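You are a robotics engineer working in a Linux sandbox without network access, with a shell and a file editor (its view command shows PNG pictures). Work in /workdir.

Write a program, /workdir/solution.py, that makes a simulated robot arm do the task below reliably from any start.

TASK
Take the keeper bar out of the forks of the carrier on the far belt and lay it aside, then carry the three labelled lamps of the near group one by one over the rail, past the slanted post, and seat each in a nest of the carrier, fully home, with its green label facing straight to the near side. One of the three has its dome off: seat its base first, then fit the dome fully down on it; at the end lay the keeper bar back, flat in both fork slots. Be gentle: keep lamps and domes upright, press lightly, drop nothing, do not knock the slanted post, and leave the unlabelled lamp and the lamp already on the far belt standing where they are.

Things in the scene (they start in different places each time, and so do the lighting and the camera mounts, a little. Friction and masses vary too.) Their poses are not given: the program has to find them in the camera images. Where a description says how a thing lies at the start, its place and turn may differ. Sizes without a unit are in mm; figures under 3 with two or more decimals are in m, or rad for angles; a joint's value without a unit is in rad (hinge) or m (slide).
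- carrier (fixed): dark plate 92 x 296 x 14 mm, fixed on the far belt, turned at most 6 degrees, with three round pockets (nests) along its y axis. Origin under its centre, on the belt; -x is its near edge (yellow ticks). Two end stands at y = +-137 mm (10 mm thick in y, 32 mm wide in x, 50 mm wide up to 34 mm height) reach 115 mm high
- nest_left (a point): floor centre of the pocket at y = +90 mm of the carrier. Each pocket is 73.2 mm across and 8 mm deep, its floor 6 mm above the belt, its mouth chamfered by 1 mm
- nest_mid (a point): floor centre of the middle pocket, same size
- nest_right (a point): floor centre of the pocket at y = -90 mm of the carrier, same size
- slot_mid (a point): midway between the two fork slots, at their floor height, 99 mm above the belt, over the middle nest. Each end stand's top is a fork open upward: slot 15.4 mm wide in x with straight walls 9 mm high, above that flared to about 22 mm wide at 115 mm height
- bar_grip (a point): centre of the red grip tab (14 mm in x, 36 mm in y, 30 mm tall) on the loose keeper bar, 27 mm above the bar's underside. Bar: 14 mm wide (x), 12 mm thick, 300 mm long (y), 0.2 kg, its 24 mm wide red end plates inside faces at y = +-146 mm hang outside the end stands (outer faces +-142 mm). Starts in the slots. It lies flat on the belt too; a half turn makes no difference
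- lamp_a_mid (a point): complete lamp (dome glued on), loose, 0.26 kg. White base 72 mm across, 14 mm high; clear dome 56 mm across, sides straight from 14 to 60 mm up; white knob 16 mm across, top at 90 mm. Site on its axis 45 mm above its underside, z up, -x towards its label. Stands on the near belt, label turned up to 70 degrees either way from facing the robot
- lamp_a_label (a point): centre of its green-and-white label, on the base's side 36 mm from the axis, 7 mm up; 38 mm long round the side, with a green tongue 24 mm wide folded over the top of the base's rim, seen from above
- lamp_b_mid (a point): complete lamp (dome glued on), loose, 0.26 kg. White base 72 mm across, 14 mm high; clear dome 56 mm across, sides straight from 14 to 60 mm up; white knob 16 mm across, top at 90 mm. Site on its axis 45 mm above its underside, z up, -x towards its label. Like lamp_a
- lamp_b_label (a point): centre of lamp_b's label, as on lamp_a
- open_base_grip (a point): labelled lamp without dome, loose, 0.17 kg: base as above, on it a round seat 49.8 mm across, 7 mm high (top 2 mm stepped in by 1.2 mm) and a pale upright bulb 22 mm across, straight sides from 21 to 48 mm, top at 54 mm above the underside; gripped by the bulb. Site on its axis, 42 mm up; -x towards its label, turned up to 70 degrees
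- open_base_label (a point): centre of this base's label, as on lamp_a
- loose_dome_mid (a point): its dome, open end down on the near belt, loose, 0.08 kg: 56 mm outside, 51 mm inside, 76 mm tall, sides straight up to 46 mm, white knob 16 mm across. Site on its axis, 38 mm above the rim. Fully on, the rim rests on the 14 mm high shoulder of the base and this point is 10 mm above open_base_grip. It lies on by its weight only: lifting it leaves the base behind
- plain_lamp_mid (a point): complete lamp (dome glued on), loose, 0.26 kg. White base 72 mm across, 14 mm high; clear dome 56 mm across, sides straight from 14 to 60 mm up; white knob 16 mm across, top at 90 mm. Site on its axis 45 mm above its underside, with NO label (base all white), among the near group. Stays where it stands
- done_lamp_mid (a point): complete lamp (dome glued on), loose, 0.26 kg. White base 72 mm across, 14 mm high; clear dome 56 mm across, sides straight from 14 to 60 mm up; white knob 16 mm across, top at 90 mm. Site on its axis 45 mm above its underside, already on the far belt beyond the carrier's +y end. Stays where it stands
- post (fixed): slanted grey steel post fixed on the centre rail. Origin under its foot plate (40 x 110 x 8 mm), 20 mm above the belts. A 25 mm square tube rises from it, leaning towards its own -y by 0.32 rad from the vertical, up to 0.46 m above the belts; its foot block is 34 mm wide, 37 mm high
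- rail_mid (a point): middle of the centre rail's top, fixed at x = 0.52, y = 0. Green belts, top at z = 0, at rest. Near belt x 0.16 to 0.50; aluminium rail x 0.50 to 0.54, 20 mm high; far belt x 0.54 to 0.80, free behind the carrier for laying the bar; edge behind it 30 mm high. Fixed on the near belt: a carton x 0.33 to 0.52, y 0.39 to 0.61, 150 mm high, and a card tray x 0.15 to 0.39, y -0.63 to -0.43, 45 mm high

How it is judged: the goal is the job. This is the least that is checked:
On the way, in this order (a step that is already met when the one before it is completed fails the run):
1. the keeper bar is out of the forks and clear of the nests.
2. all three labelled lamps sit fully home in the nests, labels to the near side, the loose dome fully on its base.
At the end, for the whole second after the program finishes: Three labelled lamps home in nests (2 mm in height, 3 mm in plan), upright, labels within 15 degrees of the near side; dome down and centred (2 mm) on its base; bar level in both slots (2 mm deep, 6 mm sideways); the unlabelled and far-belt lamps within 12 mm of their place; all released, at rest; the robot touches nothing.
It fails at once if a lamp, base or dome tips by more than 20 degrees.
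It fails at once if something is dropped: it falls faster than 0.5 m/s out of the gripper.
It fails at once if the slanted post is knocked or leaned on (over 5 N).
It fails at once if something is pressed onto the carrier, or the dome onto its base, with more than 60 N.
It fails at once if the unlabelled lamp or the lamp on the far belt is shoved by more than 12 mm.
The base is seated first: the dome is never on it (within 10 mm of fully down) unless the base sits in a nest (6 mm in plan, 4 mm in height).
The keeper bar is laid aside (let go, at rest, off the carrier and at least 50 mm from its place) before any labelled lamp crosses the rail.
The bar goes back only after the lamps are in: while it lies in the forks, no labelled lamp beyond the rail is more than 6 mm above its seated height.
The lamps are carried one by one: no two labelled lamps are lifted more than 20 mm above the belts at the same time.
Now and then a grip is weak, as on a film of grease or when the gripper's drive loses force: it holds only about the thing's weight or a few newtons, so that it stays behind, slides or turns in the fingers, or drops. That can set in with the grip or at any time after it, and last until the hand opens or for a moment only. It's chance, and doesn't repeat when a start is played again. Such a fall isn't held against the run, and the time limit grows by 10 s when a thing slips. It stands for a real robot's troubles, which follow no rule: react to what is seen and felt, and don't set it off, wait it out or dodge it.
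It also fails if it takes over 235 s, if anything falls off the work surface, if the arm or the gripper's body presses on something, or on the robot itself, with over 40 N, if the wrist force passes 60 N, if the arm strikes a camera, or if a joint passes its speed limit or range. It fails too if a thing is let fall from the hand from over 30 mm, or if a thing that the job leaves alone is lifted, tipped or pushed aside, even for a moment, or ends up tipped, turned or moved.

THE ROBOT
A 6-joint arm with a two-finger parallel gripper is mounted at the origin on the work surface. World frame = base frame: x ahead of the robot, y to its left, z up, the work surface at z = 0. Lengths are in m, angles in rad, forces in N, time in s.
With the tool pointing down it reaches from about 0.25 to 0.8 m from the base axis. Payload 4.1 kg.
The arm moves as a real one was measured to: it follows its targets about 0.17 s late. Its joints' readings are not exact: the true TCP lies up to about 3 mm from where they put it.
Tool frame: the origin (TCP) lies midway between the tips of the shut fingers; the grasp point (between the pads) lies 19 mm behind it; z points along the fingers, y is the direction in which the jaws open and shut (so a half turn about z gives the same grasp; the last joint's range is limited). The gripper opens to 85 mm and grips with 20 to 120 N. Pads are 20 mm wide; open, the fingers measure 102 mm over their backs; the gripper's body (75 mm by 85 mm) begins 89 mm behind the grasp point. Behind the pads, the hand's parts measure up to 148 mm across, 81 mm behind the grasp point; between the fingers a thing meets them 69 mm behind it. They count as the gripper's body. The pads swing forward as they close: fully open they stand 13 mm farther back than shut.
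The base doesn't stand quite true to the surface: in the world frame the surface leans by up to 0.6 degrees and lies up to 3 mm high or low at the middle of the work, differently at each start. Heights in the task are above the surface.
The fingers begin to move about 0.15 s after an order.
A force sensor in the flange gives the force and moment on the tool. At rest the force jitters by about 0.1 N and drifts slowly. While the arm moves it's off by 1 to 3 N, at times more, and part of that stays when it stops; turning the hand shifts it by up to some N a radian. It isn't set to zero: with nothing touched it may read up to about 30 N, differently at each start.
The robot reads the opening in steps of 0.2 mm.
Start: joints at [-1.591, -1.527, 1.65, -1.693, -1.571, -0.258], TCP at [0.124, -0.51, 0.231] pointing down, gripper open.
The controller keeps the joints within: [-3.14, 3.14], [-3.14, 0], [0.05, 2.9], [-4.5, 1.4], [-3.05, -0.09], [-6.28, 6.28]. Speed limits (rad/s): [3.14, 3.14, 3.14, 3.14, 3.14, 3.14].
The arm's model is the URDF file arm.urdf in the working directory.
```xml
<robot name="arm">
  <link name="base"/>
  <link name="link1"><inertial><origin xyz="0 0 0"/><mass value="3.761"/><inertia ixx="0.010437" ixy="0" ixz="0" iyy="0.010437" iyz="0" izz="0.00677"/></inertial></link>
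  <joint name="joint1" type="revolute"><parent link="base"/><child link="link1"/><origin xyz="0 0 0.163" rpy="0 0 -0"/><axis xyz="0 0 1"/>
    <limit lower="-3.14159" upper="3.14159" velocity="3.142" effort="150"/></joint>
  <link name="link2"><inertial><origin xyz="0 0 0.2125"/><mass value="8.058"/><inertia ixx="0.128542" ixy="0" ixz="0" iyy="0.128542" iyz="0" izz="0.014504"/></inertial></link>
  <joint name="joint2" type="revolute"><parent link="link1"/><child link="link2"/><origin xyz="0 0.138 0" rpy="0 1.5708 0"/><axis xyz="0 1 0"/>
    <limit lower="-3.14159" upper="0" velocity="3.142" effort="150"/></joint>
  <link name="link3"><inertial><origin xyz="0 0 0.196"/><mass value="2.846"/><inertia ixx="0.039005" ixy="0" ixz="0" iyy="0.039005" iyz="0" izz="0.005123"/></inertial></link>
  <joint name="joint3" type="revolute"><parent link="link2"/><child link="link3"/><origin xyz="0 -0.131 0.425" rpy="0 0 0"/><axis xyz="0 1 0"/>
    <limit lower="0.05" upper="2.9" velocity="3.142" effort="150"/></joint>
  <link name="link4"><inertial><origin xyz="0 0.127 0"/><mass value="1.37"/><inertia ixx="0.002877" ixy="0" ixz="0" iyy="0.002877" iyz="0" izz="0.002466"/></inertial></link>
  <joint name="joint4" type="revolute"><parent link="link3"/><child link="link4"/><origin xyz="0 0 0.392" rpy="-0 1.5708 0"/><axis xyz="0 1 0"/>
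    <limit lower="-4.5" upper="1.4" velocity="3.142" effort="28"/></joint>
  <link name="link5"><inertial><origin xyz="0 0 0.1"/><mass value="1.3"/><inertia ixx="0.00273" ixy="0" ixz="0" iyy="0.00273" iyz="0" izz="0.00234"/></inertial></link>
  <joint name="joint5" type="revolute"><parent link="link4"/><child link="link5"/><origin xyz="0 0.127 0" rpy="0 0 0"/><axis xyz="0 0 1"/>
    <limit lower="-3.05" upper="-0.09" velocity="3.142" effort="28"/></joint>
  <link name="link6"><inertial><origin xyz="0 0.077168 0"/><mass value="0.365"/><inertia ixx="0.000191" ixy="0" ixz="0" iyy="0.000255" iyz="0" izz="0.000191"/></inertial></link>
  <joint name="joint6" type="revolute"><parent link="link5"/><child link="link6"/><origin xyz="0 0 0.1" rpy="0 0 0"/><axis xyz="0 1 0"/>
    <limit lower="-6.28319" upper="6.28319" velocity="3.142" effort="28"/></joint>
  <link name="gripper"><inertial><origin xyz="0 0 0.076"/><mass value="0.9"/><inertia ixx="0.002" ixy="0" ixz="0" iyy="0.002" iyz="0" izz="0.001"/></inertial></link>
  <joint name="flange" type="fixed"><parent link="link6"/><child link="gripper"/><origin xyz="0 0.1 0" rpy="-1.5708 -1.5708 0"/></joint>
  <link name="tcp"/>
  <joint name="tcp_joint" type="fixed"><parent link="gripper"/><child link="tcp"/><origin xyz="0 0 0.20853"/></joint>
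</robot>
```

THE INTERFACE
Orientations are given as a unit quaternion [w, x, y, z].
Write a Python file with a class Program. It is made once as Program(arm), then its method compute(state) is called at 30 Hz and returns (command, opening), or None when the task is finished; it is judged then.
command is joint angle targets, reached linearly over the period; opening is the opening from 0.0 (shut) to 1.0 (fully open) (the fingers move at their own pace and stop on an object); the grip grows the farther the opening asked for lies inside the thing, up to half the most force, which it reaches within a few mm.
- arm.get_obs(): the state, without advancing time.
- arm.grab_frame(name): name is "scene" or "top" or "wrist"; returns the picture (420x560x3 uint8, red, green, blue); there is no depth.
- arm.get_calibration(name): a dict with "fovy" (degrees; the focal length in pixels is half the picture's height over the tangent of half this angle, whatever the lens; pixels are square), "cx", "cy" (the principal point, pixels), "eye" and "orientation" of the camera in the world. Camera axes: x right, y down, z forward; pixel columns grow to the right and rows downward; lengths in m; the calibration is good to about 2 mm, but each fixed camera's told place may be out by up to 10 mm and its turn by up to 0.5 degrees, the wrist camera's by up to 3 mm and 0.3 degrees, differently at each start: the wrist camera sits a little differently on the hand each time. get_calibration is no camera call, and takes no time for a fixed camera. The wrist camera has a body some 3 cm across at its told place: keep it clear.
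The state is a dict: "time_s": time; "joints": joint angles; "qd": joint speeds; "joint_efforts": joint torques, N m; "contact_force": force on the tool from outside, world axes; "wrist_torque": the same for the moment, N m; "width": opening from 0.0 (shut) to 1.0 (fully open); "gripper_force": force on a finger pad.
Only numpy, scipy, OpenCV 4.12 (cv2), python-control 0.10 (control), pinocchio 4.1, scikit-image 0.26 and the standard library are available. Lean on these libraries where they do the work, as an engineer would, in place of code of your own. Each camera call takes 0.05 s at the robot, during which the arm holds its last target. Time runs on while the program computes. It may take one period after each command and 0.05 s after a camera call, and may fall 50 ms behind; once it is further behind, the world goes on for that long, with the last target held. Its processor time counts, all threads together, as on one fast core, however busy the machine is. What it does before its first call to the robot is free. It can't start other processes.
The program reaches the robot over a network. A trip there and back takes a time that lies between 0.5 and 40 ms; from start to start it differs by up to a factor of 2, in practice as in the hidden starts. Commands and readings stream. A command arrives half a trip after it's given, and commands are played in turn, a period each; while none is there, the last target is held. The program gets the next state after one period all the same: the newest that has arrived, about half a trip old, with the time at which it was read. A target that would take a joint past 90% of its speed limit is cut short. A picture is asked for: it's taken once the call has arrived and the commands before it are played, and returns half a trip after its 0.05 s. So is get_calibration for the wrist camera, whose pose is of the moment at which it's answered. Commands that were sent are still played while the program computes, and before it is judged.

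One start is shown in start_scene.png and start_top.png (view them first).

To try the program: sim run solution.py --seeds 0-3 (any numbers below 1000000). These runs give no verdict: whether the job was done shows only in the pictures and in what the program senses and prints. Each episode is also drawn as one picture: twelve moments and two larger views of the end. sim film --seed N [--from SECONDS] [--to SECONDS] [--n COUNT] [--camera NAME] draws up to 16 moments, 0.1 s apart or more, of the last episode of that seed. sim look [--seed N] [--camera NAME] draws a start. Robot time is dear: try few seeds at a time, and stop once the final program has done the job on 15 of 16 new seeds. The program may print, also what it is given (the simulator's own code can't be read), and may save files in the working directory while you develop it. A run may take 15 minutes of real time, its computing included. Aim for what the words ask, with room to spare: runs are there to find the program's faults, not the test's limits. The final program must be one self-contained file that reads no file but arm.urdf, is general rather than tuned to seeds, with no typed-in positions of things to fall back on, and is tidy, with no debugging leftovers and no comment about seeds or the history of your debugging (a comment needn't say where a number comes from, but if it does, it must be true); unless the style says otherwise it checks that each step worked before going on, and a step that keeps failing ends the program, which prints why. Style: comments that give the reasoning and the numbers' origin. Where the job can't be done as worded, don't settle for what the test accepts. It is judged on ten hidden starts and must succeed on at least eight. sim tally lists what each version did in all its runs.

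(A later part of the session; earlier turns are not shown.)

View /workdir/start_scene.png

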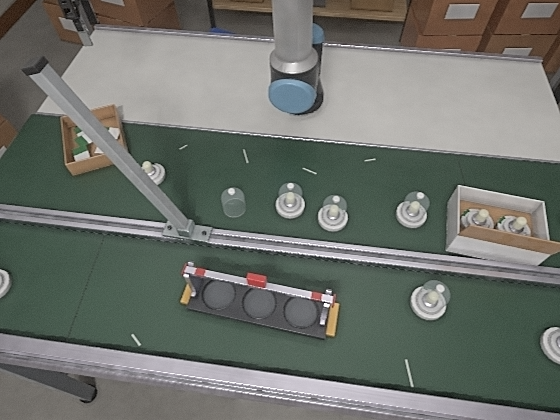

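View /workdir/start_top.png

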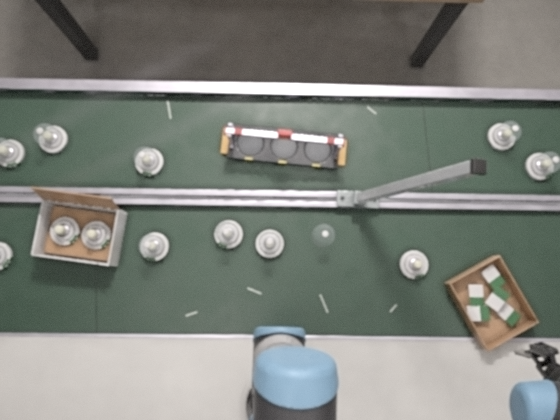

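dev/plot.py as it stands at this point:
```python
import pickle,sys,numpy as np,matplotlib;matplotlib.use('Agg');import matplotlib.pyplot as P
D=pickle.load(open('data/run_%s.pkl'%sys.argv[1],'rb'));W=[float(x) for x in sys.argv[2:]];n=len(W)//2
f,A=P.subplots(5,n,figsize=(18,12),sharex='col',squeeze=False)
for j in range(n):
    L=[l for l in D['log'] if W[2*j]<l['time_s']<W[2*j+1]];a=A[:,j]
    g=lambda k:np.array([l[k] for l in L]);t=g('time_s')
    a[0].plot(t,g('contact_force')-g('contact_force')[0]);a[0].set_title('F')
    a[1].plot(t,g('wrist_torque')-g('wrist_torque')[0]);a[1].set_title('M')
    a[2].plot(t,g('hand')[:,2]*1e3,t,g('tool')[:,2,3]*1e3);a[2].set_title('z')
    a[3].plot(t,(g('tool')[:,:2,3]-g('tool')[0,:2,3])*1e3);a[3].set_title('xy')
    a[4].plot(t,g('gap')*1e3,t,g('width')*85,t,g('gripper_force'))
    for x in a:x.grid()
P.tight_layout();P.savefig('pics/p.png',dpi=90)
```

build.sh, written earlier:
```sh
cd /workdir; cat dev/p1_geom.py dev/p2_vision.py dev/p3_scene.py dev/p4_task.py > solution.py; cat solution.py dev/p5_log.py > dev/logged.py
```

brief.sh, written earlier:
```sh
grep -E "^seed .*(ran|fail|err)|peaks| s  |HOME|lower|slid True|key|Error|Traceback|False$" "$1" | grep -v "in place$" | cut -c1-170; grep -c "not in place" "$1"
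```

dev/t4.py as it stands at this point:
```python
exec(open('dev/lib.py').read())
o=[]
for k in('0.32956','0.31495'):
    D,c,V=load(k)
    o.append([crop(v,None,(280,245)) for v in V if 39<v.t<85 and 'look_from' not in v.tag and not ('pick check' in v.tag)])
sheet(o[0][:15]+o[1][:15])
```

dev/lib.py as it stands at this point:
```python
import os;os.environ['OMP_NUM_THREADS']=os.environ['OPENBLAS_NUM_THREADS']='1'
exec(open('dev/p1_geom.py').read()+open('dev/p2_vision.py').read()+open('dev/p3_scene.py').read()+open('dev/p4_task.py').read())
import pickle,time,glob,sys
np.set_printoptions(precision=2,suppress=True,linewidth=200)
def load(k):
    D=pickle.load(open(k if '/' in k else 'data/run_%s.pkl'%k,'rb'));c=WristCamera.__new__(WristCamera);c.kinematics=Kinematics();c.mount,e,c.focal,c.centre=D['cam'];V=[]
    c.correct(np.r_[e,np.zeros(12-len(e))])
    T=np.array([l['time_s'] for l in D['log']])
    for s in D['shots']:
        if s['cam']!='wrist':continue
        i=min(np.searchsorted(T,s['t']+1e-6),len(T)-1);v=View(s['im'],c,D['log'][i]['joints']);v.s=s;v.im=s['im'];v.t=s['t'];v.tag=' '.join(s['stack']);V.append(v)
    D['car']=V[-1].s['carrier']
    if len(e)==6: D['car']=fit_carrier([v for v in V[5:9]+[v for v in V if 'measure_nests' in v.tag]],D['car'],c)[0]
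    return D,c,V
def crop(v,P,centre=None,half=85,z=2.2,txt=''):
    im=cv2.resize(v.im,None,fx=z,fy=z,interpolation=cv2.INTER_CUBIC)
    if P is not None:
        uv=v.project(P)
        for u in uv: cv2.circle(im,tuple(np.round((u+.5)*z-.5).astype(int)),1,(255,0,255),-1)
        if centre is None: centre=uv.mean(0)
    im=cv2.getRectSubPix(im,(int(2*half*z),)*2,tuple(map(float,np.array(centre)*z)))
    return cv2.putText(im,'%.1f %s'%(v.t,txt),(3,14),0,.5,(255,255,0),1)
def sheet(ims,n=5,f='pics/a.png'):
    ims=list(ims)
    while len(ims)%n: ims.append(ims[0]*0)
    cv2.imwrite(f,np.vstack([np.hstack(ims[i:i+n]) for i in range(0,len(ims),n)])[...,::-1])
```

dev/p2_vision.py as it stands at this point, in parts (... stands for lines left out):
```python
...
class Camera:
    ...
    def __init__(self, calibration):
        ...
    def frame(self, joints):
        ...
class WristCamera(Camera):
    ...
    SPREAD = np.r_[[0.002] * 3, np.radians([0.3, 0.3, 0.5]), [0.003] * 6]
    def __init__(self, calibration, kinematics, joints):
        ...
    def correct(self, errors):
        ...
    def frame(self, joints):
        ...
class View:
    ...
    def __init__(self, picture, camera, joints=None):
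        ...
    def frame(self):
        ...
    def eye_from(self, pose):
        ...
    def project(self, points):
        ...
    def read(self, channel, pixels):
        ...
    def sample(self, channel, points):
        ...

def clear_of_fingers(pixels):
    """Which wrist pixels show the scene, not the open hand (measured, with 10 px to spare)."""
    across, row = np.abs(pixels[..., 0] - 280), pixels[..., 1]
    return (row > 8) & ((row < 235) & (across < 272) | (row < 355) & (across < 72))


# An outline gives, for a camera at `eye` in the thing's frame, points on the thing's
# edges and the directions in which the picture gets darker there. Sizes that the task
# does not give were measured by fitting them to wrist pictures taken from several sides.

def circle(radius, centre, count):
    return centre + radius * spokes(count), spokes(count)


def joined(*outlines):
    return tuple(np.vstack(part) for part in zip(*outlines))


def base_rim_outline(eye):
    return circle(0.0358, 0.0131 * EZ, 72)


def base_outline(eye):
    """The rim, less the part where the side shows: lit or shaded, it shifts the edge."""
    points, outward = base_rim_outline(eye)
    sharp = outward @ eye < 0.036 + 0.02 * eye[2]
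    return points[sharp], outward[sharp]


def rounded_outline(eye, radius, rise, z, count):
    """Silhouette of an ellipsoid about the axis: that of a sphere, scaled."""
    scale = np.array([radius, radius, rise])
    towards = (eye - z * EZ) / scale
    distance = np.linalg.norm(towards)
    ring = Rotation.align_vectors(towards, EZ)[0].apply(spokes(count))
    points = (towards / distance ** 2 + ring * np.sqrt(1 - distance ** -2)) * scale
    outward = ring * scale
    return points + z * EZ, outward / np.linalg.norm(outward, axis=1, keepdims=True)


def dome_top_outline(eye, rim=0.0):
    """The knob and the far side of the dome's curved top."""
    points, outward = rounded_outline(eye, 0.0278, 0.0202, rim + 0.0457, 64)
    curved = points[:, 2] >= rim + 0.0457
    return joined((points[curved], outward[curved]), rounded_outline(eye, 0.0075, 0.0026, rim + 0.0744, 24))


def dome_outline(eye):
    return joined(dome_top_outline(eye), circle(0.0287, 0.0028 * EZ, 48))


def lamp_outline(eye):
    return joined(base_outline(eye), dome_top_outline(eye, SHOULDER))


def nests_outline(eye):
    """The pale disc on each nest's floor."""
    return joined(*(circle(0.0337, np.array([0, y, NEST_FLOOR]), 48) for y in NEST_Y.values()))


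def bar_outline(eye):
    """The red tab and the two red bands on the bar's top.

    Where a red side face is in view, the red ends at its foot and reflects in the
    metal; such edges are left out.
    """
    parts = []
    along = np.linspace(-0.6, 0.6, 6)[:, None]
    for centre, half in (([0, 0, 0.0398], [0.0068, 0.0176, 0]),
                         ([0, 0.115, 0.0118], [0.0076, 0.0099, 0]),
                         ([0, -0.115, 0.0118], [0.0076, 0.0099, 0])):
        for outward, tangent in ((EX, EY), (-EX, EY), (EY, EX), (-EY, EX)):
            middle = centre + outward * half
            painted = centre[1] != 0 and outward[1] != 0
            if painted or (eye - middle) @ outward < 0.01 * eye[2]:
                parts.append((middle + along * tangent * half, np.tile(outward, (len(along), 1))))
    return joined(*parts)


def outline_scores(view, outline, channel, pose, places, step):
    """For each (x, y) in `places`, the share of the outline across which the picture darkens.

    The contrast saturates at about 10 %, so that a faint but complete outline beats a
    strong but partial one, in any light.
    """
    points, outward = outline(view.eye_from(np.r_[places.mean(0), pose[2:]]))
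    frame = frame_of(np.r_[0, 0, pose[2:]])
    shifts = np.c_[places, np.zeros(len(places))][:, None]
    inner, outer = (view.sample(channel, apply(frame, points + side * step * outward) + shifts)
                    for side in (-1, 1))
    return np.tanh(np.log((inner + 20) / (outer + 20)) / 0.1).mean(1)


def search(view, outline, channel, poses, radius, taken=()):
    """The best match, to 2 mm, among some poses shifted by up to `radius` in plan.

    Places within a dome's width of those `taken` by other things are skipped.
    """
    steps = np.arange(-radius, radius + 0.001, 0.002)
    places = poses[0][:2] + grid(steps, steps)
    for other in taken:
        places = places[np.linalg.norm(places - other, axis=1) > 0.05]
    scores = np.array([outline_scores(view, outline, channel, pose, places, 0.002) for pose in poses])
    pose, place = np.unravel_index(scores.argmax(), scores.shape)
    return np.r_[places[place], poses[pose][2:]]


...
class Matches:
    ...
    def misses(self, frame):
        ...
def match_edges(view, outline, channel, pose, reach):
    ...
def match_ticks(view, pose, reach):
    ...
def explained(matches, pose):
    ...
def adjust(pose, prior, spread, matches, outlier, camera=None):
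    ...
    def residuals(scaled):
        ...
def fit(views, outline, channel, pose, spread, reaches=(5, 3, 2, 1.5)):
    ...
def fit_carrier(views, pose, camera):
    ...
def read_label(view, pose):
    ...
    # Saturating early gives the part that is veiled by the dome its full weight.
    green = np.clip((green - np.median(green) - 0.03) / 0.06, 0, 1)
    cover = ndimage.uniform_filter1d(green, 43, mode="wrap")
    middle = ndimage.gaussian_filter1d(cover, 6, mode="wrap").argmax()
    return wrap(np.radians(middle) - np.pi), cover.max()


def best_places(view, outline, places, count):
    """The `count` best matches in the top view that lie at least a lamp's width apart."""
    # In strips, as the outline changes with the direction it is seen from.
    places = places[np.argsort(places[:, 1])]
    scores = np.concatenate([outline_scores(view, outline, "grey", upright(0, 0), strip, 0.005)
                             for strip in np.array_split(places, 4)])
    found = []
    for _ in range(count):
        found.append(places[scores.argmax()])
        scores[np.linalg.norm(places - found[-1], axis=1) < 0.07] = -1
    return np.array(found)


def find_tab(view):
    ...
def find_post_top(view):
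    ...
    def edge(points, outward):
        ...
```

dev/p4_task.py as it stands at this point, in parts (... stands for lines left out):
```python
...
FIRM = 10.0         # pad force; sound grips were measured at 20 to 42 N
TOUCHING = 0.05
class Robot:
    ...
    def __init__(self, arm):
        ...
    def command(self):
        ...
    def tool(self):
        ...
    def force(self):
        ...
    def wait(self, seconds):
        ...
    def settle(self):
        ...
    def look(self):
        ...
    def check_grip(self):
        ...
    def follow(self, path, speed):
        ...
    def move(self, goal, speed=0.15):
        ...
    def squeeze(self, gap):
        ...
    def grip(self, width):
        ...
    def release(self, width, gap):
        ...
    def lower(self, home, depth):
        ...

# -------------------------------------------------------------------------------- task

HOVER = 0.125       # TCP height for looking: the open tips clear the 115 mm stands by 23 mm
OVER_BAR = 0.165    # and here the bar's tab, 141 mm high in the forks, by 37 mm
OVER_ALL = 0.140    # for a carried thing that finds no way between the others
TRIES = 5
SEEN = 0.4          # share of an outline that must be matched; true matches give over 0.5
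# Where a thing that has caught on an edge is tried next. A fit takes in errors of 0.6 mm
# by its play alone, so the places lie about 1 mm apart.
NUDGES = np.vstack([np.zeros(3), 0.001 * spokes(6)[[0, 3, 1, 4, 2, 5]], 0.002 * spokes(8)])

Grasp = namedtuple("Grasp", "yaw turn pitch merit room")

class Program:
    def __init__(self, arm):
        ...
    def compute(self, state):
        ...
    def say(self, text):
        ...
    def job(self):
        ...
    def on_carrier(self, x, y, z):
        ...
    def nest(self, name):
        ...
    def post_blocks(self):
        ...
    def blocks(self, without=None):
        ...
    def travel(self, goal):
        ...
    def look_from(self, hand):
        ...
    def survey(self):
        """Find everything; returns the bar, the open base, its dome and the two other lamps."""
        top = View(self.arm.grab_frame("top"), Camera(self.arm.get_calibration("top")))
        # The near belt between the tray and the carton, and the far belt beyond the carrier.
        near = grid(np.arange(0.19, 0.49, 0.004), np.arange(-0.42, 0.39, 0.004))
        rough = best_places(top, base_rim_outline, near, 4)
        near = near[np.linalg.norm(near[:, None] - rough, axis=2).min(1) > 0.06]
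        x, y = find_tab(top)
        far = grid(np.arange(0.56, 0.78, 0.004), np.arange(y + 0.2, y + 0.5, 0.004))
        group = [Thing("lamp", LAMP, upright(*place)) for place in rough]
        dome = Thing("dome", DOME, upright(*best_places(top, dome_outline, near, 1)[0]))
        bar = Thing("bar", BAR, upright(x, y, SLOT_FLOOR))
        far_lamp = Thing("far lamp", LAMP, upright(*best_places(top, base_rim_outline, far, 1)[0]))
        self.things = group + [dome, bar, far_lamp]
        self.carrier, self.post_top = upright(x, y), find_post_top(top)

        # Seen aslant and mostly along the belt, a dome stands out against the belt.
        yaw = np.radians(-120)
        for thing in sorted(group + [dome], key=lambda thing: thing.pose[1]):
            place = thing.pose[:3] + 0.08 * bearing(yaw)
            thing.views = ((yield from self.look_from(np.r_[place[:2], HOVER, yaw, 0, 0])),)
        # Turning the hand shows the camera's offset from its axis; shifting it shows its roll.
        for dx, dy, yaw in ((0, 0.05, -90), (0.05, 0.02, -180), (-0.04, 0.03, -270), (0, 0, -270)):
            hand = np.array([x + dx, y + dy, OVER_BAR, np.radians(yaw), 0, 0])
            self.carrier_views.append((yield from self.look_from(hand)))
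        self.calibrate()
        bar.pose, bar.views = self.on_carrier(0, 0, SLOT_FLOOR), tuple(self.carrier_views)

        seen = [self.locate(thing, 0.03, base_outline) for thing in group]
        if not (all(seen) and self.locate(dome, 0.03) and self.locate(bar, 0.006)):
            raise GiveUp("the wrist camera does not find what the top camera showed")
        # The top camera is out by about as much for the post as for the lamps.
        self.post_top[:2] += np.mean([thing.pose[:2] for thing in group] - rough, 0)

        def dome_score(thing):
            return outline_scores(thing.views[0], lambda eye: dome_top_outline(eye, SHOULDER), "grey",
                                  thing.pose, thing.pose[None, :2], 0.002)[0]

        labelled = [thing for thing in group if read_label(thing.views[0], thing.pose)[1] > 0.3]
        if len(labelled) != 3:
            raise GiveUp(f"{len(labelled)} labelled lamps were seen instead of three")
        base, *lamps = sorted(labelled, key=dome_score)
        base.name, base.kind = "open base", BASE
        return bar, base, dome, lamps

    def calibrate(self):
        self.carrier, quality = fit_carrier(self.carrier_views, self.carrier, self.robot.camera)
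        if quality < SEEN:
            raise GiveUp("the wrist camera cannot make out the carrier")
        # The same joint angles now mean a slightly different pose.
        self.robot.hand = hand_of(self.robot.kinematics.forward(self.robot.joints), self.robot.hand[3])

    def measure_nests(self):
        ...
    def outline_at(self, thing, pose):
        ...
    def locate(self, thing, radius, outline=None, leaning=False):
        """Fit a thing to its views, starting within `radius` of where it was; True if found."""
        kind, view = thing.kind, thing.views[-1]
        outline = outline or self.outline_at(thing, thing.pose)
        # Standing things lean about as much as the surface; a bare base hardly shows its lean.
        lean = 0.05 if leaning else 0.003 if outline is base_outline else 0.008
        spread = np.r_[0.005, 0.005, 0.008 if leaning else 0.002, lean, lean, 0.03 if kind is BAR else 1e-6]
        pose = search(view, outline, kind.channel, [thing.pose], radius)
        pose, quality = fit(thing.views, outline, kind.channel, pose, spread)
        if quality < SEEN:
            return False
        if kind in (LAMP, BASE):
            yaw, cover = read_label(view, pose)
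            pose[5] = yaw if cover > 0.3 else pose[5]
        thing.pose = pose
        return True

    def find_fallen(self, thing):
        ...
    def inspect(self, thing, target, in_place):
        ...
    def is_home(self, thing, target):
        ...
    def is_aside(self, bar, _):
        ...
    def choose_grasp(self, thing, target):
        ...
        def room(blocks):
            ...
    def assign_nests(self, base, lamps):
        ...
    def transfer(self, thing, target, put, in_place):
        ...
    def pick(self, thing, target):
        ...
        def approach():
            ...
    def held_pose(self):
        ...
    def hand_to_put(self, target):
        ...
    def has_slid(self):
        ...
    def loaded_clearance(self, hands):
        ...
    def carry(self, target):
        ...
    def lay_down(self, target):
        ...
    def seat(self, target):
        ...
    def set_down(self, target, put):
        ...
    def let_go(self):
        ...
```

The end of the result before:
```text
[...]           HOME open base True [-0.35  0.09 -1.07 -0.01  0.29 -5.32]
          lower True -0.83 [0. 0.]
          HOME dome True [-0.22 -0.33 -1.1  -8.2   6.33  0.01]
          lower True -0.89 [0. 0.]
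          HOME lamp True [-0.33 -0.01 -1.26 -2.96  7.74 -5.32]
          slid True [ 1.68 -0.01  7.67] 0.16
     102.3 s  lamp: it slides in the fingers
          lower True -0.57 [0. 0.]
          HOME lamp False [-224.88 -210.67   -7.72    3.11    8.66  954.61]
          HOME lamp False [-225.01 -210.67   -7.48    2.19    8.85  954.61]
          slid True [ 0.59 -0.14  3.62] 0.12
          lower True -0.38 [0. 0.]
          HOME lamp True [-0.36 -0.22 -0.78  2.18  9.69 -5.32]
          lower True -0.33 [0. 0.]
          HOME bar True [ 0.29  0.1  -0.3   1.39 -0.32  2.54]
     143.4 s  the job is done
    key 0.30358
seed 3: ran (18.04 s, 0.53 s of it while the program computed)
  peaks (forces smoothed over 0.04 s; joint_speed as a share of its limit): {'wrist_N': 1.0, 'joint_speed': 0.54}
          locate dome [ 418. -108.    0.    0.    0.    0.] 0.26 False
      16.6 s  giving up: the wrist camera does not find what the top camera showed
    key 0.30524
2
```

```bash
cd /workdir; grep -A11 -E "^seed [13]: " data/o1.txt;  grep -B6 -A22 "102.3 s" data/o1.txt; cat > dev/t11.py <<'E'
exec(open('dev/lib.py').read())
o=[]
for k in('0.30201','0.30524'):
    D,c,V=load(k);o+=[crop(v,None,(280,280),95,2) for v in V[:5]]
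for k,a,b in(('0.31368',74,84),('0.30358',98,108),('0.30358',110,127)):
    D,c,V=load(k);r=[]
    for v in V:
        if a<v.t<b and v.s['held']:
            p=pose_of(c.kinematics.forward(v.joints)@v.s['in_hand']);r.append(crop(v,apply(frame_of(p),lamp_outline(v.eye_from(p))[0]),(280,250),95,2))
    o+=(r+[o[0]*0]*5)[:5]
sheet(o)
E
python3 dev/t11.py; python3 dev/plot.py 0.30358 98 108 110 126
```

View /workdir/pics/a.png

```text
seed 1: ran (17.69 s, 0.53 s of it while the program computed)
  peaks (forces smoothed over 0.04 s; joint_speed as a share of its limit): {'wrist_N': 0.98, 'joint_speed': 0.53}
  printed:
          carrier [644.25   4.42  -0.09   1.1    2.53  88.63] [ 1.04 -1.16 -0.29  2.65  3.49 -3.37  0.12 -1.5  -2.18 -1.89 -1.55 -0.49]
          locate lamp [386.35 153.52   0.61   0.15   0.3    0.  ] 0.93 True
          locate lamp [ 386.17  302.49    2.1    -0.13    0.   -698.13] 0.84 True
          locate lamp [ 413.05 -281.85   -0.9    -0.19   -0.23   -0.  ] 0.57 True
          locate lamp [ 422.79 -187.75    2.68   -0.05   -0.02 -785.4 ] 0.93 True
          locate dome [457.56  42.37   1.4    4.61   4.98  -0.  ] 0.94 True
          locate bar [645.31   3.93  99.15   1.05   6.15  89.26] 1.0 True
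      16.2 s  giving up: 2 labelled lamps were seen instead of three
    key 0.30201
--
seed 3: ran (18.04 s, 0.53 s of it while the program computed)
  peaks (forces smoothed over 0.04 s; joint_speed as a share of its limit): {'wrist_N': 1.0, 'joint_speed': 0.54}
  printed:
          carrier [624.12 -41.5    0.11   3.93  -5.99  15.34] [ 0.02 -0.92 -0.18 -0.61  1.37 -5.17 -0.1   2.01 -2.98  0.04 -4.05 -0.69]
          locate lamp [451.15   6.7   -1.02  -0.13  -0.01 767.94] 1.0 True
          locate lamp [ 318.96  332.32   -0.89   -0.17   -0.41 -401.43] 0.88 True
          locate lamp [433.11 132.45  -2.81  -0.04  -0.12  -0.  ] 1.0 True
          locate lamp [ 384.83 -255.95   -1.48   -0.14   -0.24 -349.07] 0.88 True
          locate dome [ 418. -108.    0.    0.    0.    0.] 0.26 False
      16.6 s  giving up: the wrist camera does not find what the top camera showed
    key 0.30524
seed 0 drawn, picture: /workdir/pics/film_28_0.png
          HOME lamp True [-0.33 -0.01 -1.26 -2.96  7.74 -5.32]
      95.3 s  lamp: in place
          grasp lamp [  49. -255.   12.] 0.0218 0.0258
          locate lamp [ 420.71 -271.58   -5.05   10.49    1.46  855.21] 0.92 True
          gripped [0.04 0.09 0.01] 0.68 19.7
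          slid True [ 1.68 -0.01  7.67] 0.16
     102.3 s  lamp: it slides in the fingers
          lower True -0.57 [0. 0.]
          locate lamp [ 420.07 -271.03   -4.12   10.91    2.31  872.66] 0.9 True
          HOME lamp False [-224.88 -210.67   -7.72    3.11    8.66  954.61]
          locate lamp [ 419.94 -271.03   -3.88    9.99    2.5   872.66] 0.9 True
          HOME lamp False [-225.01 -210.67   -7.48    2.19    8.85  954.61]
     106.6 s  lamp: not in place
          grasp lamp [  50. -255.   12.] 0.0222 0.0258
          locate lamp [ 419.84 -270.99   -3.68   10.24    3.24  872.66] 0.9 True
          gripped [ 0.05 -0.06  0.15] 0.7 35.4
          slid False [0. 0. 0.] 0.66
          slid False [0. 0. 0.] 0.49
          slid True [ 0.59 -0.14  3.62] 0.12
          lower True -0.38 [0. 0.]
          locate lamp [644.59 -60.58   2.82   9.98   3.34 -87.27] 0.81 True
          HOME lamp True [-0.36 -0.22 -0.78  2.18  9.69 -5.32]
     125.7 s  lamp: in place
          grasp bar [  -4.55 -270.      0.  ] 0.0269 0.0131
          locate bar [751.1   20.66  -2.64   7.92   4.44 -78.35] 1.0 True
          gripped [-0.19 -0.22 -0.03] 0.89 40.8
          slid False [0. 0. 0.] 0.86
          slid False [0. 0. 0.] 0.86
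          slid False [0. 0. 0.] 0.86
```

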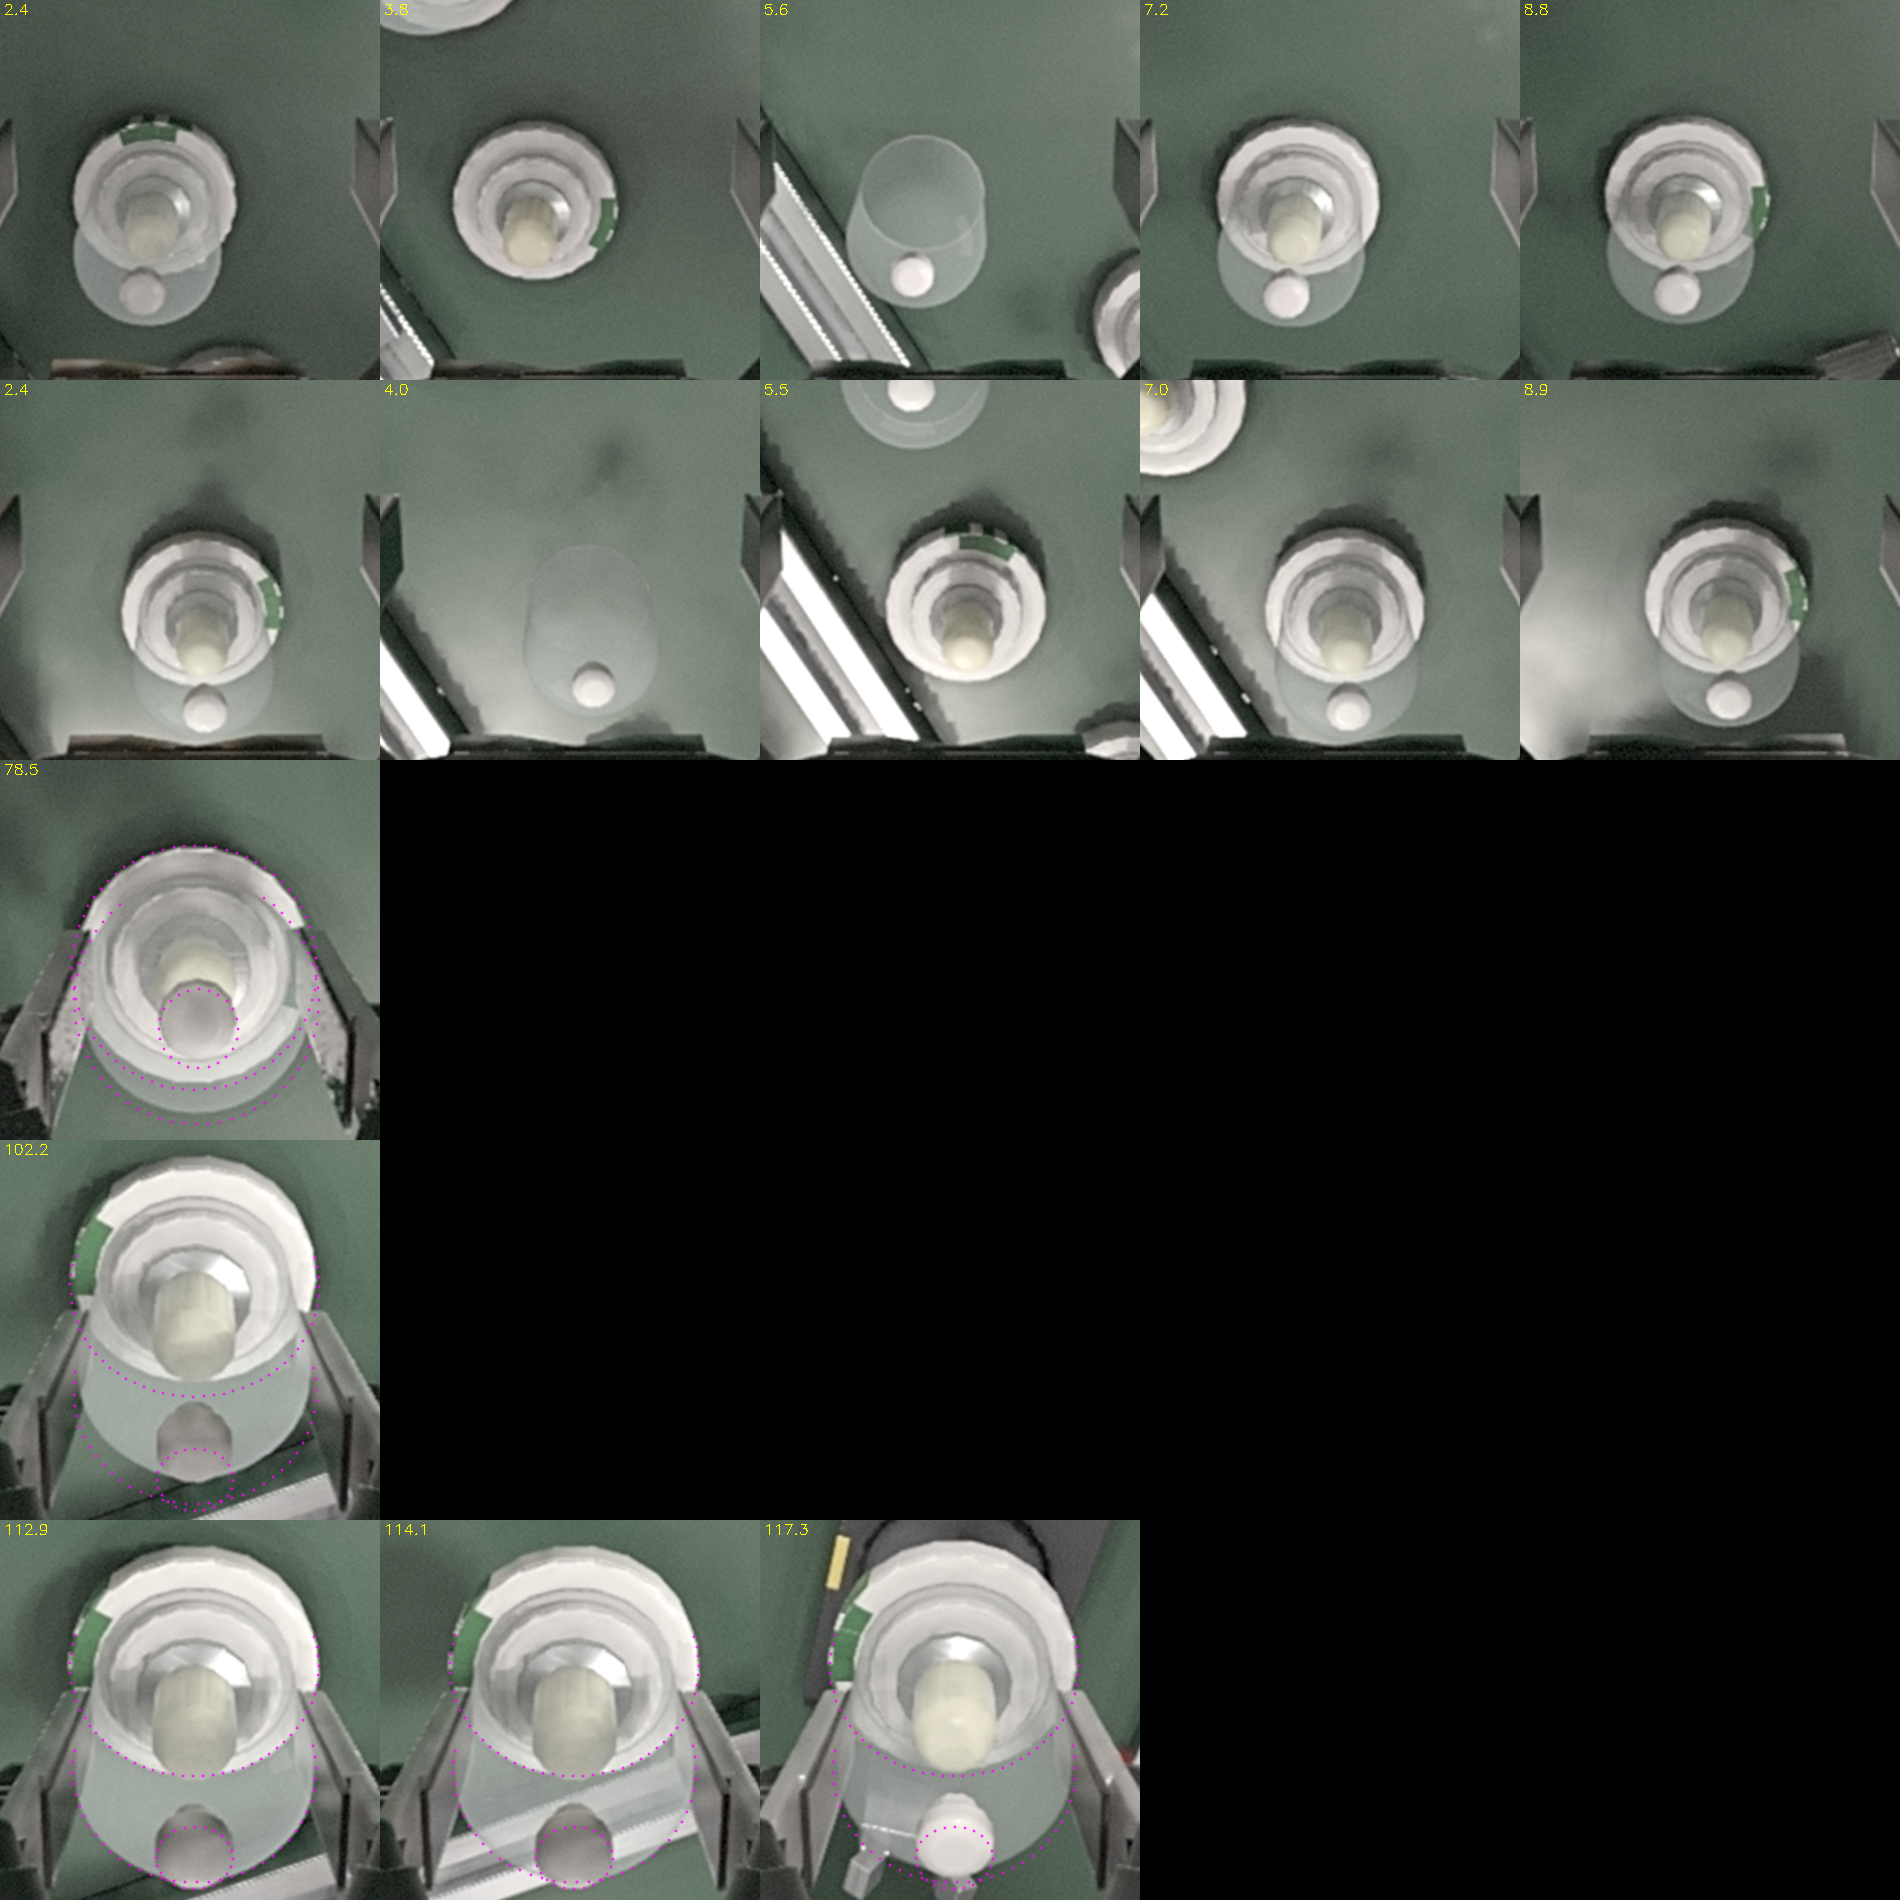

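```bash
cd /workdir; mkdir -p data/v3; cp data/run_0.3{1368,0201,0358,0524}.pkl data/v3; python3 - <<'E'
exec(open('dev/ed.py').read())
s=open('dev/p2_vision.py').read()
s=sub(s,"def base_rim_outline","def rounded_outline",'''def base_outline(eye, rough=False):
    """The base's top rim. Where its side shows, lit or shaded, the edge is only rough."""
    points, outward = circle(0.0358, 0.0131 * EZ, 72)
    keep = rough | (outward @ eye < 0.036 + 0.02 * eye[2])
    return points[keep], outward[keep]


''')
s=rep(s,"def dome_top_outline(eye, rim=0.0):","def dome_top_outline(eye, rough=False, rim=0.0):")
s=rep(s,'''    """The knob and the far side of the dome's curved top."""''','''    """The knob and the far side of the dome's curved top.

    In glare the knob may be all that shows, so it gets more points in a rough search.
    """''')
s=rep(s,"    return joined((points[curved], outward[curved]), rounded_outline(eye, 0.0075, 0.0026, rim + 0.0744, 24))","    knob = rounded_outline(eye, 0.0075, 0.0026, rim + 0.0744, 48 if rough else 32)\n    return joined((points[curved], outward[curved]), knob)")
s=rep(s,"def dome_outline(eye):\n    return joined(dome_top_outline(eye),","def dome_outline(eye, rough=False):\n    return joined(dome_top_outline(eye, rough),")
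s=rep(s,"def lamp_outline(eye):\n    return joined(base_outline(eye), dome_top_outline(eye, SHOULDER))","def lamp_top_outline(eye, rough=False):\n    return dome_top_outline(eye, rough, SHOULDER)\n\n\ndef lamp_outline(eye, rough=False):\n    return joined(base_outline(eye, rough), lamp_top_outline(eye, rough))")
s=rep(s,"def bar_outline(eye):","def bar_outline(eye, rough=False):")
s=rep(s,"metal; such edges are left out.","metal; such edges are only rough.")
s=rep(s,"if painted or (eye","if rough or painted or (eye")
s=rep(s,"np.r_[places.mean(0), pose[2:]]))","np.r_[places.mean(0), pose[2:]]), rough=True)")
s=sub(s,"# An outline gives","def circle",'''# An outline gives, for a camera at `eye` in the thing's frame, points on the thing's
# edges and the directions in which the picture gets darker there; if `rough`, also edges
# that help to find it but would bias a fit. Their sizes were measured by fitting them to
# wrist pictures from several sides, so they differ a little from the nominal ones.

''')
open('dev/p2_vision.py','w').write(s)
s=open('dev/p4_task.py').read()
s=s.replace("base_rim_outline","base_outline")
s=rep(s,'''            return outline_scores(thing.views[0], lambda eye: dome_top_outline(eye, SHOULDER), "grey",
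                                  thing.pose, thing.pose[None, :2], 0.002)[0]''','''            return outline_scores(thing.views[0], lamp_top_outline, "grey", thing.pose, thing.pose[None, :2], 0.002)[0]''')
s=rep(s,'''        if quality < SEEN:
            return False
        if kind in''','''        if quality < (SEEN / 2 if kind is DOME else SEEN):      # glare can leave only its knob
            return False
        if kind in''')
s=rep(s,"# share of an outline that must be matched; true matches give over 0.5","# share of an outline that must be matched; most true matches give over 0.7")
open('dev/p4_task.py','w').write(s)
E
cat > dev/t12.py <<'E'
exec(open('dev/lib.py').read())
for fn in sorted(glob.glob(sys.argv[1])):
    D,c,V=load(fn);top=View(D['shots'][0]['im'],Camera(D['cal']['top']))
    near=grid(np.arange(0.19, 0.49, 0.004), np.arange(-0.42, 0.39, 0.004));L=best_places(top,base_outline,near,5)
    sc=lambda o,p:np.array([outline_scores(top,o,'grey',upright(0,0),l[None],.005)[0] for l in p])
    near=near[np.linalg.norm(near[:,None]-L[:4],axis=2).min(1)>.06];d=best_places(top,dome_outline,near,2);R=[]
    for k,l in enumerate(list(L[:4])+[d[0]]):
        o=base_outline if k<4 else dome_outline;v=min(V[:5],key=lambda v:np.linalg.norm(v.project(np.r_[l,0])-[280,285]))
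        p=search(v,o,'grey',[upright(*l)],.03);p,q=fit([v],o,'grey',p,np.r_[.005,.005,.002,.003,.003,1e-6])
        R.append((q,read_label(v,p)[1],outline_scores(v,lamp_top_outline,'grey',p,p[None,:2],.002)[0],np.linalg.norm(p[:2]-l)*1e3))
    R=np.array(R);print(fn[-11:-4],sc(base_outline,L)[3:],sc(dome_outline,d),'q',R[:,0],'lab',R[:4,1],'dome',R[:4,2],R[:,3].round())
E
python3 dev/t12.py 'data/v[23]/run*'
```

```text
0.29266 [1.   0.93] [0.97 0.45] q [0.98 1.   1.   0.98 0.94] lab [0. 1. 1. 1.] dome [ 0.85  0.98 -0.    0.87] [10.  7.  8.  8. 12.]
0.31495 [1.   0.76] [0.97 0.53] q [0.93 0.93 1.   0.91 0.91] lab [0. 1. 1. 1.] dome [ 0.93  0.98 -0.11  0.93] [14. 11. 14. 15. 13.]
0.32956 [1.   0.86] [0.98 0.45] q [0.88 0.95 0.93 0.98 0.91] lab [1. 1. 1. 0.] dome [0.99 0.99 0.13 0.92] [5. 7. 8. 9. 3.]
0.33930 [1.  0.6] [0.87 0.51] q [0.98 0.93 0.93 1.   0.93] lab [0. 1. 1. 1.] dome [1.   0.93 1.   0.07] [1. 4. 4. 4. 5.]
0.30201 [1.   0.68] [0.94 0.44] q [0.93 0.84 0.91 0.93 0.93] lab [0.   0.98 1.   1.  ] dome [ 0.99  0.99  0.95 -0.15] [17. 14. 19. 18. 16.]
0.30358 [1.   0.82] [0.96 0.45] q [0.91 1.   0.91 0.81 0.84] lab [0.   1.   1.   0.82] dome [ 0.74 -0.11  0.93  0.83] [12. 13. 10. 13. 10.]
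0.30524 [1.   0.66] [0.96 0.52] q [1.   0.88 1.   0.88 0.69] lab [1. 1. 0. 1.] dome [0.35 0.91 0.71 0.81] [ 7.  5.  8.  8. 11.]
0.31368 [1.   0.74] [0.95 0.48] q [1.   0.91 0.93 0.91 0.92] lab [1. 1. 0. 1.] dome [0.06 1.   1.   1.  ] [ 8. 13.  7. 11.  7.]
```

```bash
cd /workdir; python3 - <<'E'
exec(open('dev/ed.py').read())
s=open('dev/p2_vision.py').read()
s=rep(s,"places, step):\n    \"\"\"For each","places, step=0.002, full=0.1):\n    \"\"\"For each")
s=rep(s,'''    The contrast saturates at about 10 %, so that a faint but complete outline beats a
    strong but partial one, in any light.''','''    The contrast, taken `step` to either side, saturates at `full`, so that a faint but
    complete outline beats a strong but partial one, in any light.''')
s=rep(s,"(outer + 20)) / 0.1)","(outer + 20)) / full)")
s=rep(s,"pose, places, 0.002) for","pose, places) for")
s=rep(s,"def best_places(view, outline, places, count):","def best_places(view, outline, places, count, full=0.5):")
s=rep(s,'''lie at least a lamp's width apart."""''','''lie at least a lamp's width apart.

    A white base has a contrast of 0.5 to 0.9 there, the clear dome under 0.4 (measured).
    """''')
s=rep(s,"strip, 0.005)","strip, 0.005, full)")
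open('dev/p2_vision.py','w').write(s)
s=open('dev/p4_task.py').read()
s=rep(s,"dome_outline, near, 1)","dome_outline, near, 1, full=0.1)");s=rep(s,"thing.pose[None, :2], 0.002)","thing.pose[None, :2])")
open('dev/p4_task.py','w').write(s)
E
sed -i "s/l\[None\],.005)/l[None],.005,.5 if o is base_outline else .1)/; s/dome_outline,near,2)/dome_outline,near,2,.1)/" dev/t12.py; python3 dev/t12.py 'data/v[23]/run*' | cut -c1-40
cat > dev/p6_inject.py <<'E'


_L = Program
class Program(_L):
    """Development only: loosens the fingers once per chosen thing, part of the way along its route."""
    def __init__(s, arm):
        super().__init__(arm); r = np.random.default_rng(int(s._cal['top']['eye'][0] * 1e6) + SALT)
        s._plan = {n: r.uniform(.1, .98) for n in r.choice(['bar', 'lamp', 'open base', 'dome'], 3, replace=False)}; s._loose = False; print(s._plan)
        s._late = r.random() < .5
    def compute(s, st):
        r = super().compute(st)
        if r is None: return r
        if s.held is None: s._loose = False
        elif s.route is not None and s.held.name in s._plan and not (s.held.name == 'bar' and s._late and st['time_s'] < 60):
            if np.linalg.norm(s.route[:, :2] - s.robot.hand[:2], axis=1).argmin() / len(s.route) > s._plan[s.held.name]:
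                del s._plan[s.held.name]; s._loose = True; s.say(f'INJECT {s.held.name} {s.robot.hand[:3]*1e3}')
        if s._loose: r = r[0], max(r[1], (s.held.kind.width + .0005) / FULL_GAP)
        return r
E
cat >> dev/build.sh <<'E'
(cat dev/logged.py; echo "SALT=${1:-0}"; cat dev/p6_inject.py) > dev/inject.py
E
sh dev/build.sh; sim run dev/inject.py --seeds 1,3,4,5 > data/o2.txt; sh dev/brief.sh data/o2.txt; tail -5 data/o2.txt
```

```text
0.29266 [0.84 0.46] [0.97 0.45] q [0.98 
0.31495 [0.75 0.3 ] [0.97 0.53] q [0.93 
0.32956 [0.83 0.36] [0.98 0.45] q [0.88 
0.33930 [0.84 0.19] [0.87 0.51] q [0.98 
0.30201 [0.82 0.28] [0.94 0.44] q [0.93 
0.30358 [0.78 0.33] [0.96 0.45] q [0.91 
0.30524 [0.81 0.23] [0.96 0.52] q [1.   
0.31368 [0.75 0.29] [0.95 0.48] q [1.   
seed 1: ran (149.4 s, 6.19 s of it while the program computed)
  peaks (forces smoothed over 0.04 s; joint_speed as a share of its limit): {'wrist_N': 5.24, 'joint_speed': 0.57}
          lower True -0.97 [0. 0.]
          lower True 0.71 [0. 0.]
          HOME open base True [ 0.18  0.68 -0.32 -0.45  0.37 14.85]
      63.5 s  INJECT dome [604.81  12.52 102.  ]
      63.7 s  dome: the grip is down to 0.0 N
      63.7 s  dome: the grip is down to 0.0 N
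          locate dome [603.03  12.85  88.04   1.09   3.62 416.93] 0.16 False
          HOME dome False [  3.28   0.49   1.93 -75.74  99.68 327.07]
          lower True -0.81 [0. 0.]
          HOME dome True [ 0.23 -0.05 -0.92 -1.53 -3.4   0.01]
      94.5 s  INJECT lamp [592.41  81.36  90.  ]
      94.7 s  lamp: the grip is down to 0.0 N
      94.7 s  lamp: the grip is down to 0.0 N
          locate lamp [590.58  83.77  61.82   0.71   4.38 -17.67] 0.29 False
          HOME lamp False [-26.56 -15.76   6.89  -1.98   3.27 -89.86]
          lower True -1.33 [0. 0.]
          HOME lamp True [  0.01   0.15  -1.56   0.47   5.72 -20.05]
          lower True -0.09 [0. 0.]
          HOME lamp True [-0.42 -0.1  -0.8   2.02  6.62 -2.6 ]
     142.9 s  INJECT bar [647.8    4.31 151.87]
     143.7 s  bar: the grip is down to 0.0 N
     143.7 s  bar: the grip is down to 0.0 N
          locate bar [645.22   3.79 140.01   0.79   6.93  89.91] 0.26 False
          HOME bar True [ 0.65  0.02  0.12  0.09 -3.64 -0.14]
     146.8 s  the job is done
    key 0.30201
seed 3: ran (28.36 s, 1.69 s of it while the program computed)
  peaks (forces smoothed over 0.04 s; joint_speed as a share of its limit): {'wrist_N': 3.01, 'joint_speed': 0.54}
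      22.6 s  INJECT bar [697.54 -40.58 151.88]
      22.8 s  bar: the grip is down to 0.0 N
      22.8 s  bar: the grip is down to 0.0 N
          locate bar [695.75 -40.59 139.92   2.72  -1.93  16.51] 0.0 False
          locate bar [655.53 -86.96  18.39 219.42 232.29 -11.2 ] 0.32 False
      25.9 s  giving up: the bar is not standing anywhere near where it was last held
    key 0.30524
seed 4: ran (98.62 s, 2.87 s of it while the program computed)
  peaks (forces smoothed over 0.04 s; joint_speed as a share of its limit): {'wrist_N': 17.84, 'joint_speed': 0.57}
          lower True -0.46 [0. 0.]
      44.1 s  INJECT lamp [503.92  12.82  89.99]
      44.3 s  lamp: the grip is down to 0.0 N
      44.3 s  lamp: the grip is down to 0.0 N
          locate lamp [502.75  13.34  61.97  -2.93   6.99 243.32] 0.19 False
          HOME lamp False [-139.69   84.65   14.21   -2.25   -0.53  364.14]
          lower True -0.62 [0. 0.]
          HOME lamp True [ 0.11 -0.2  -1.05 -7.28  1.39 -2.38]
          lower True -0.24 [0. 0.]
          HOME open base True [ 0.05 -0.14 -0.49 -0.2  -0.01 -2.38]
      91.9 s  INJECT dome [454.64 -92.76 102.03]
      92.1 s  dome: the grip is down to 7.7 N
          lower True 0.06 [0. 0.]
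      97.3 s  giving up: the hand met something on its way
    key 0.30071
seed 5: ran (88.67 s, 6.12 s of it while the program computed)
  peaks (forces smoothed over 0.04 s; joint_speed as a share of its limit): {'wrist_N': 3.98, 'joint_speed': 0.57}
      22.3 s  INJECT bar [706.58  10.55 151.82]
      22.5 s  bar: the grip is down to 0.0 N
      22.5 s  bar: the grip is down to 0.0 N
          locate bar [707.13  10.78 140.11   6.37   3.71 -43.98] 0.0 False
      40.6 s  INJECT open base [466.31 -85.1   74.36]
      40.9 s  open base: the grip is down to 0.0 N
      40.9 s  open base: the grip is down to 0.0 N
          locate open base [ 467.28  -84.83   47.93    1.76    1.24 1057.41] 0.16 False
          HOME open base False [-187.96  -92.81    4.05  -24.98 -323.41 1036.9 ]
          lower True 1.01 [0. 0.]
          HOME open base True [ -0.41  -0.06  -0.66  -0.12  -0.08 -10.3 ]
      71.0 s  INJECT dome [ 466.49 -104.47  102.1 ]
      71.2 s  dome: the grip is down to 0.0 N
      71.2 s  dome: the grip is down to 0.0 N
          HOME dome False [-187.8  -115.81   71.09   -4.03   -1.07   21.69]
          HOME dome False [-138.95 -154.65  -10.58  133.48 -141.06   21.69]
      82.4 s  dome: the grip is down to 0.8 N
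          HOME dome False [-126.09 -150.79  -12.04  109.92 -151.63   42.06]
          HOME dome False [-178.54 -228.74    1.98   -7.56   -1.56   42.06]
      85.9 s  giving up: there is no room to grip the dome
    key 0.30327
6
seed 1 drawn, picture: /workdir/pics/film_32_1.png
seed 3 drawn, picture: /workdir/pics/film_32_3.png
seed 4 drawn, picture: /workdir/pics/film_32_4.png
seed 5 drawn, picture: /workdir/pics/film_32_5.png
4 run
```

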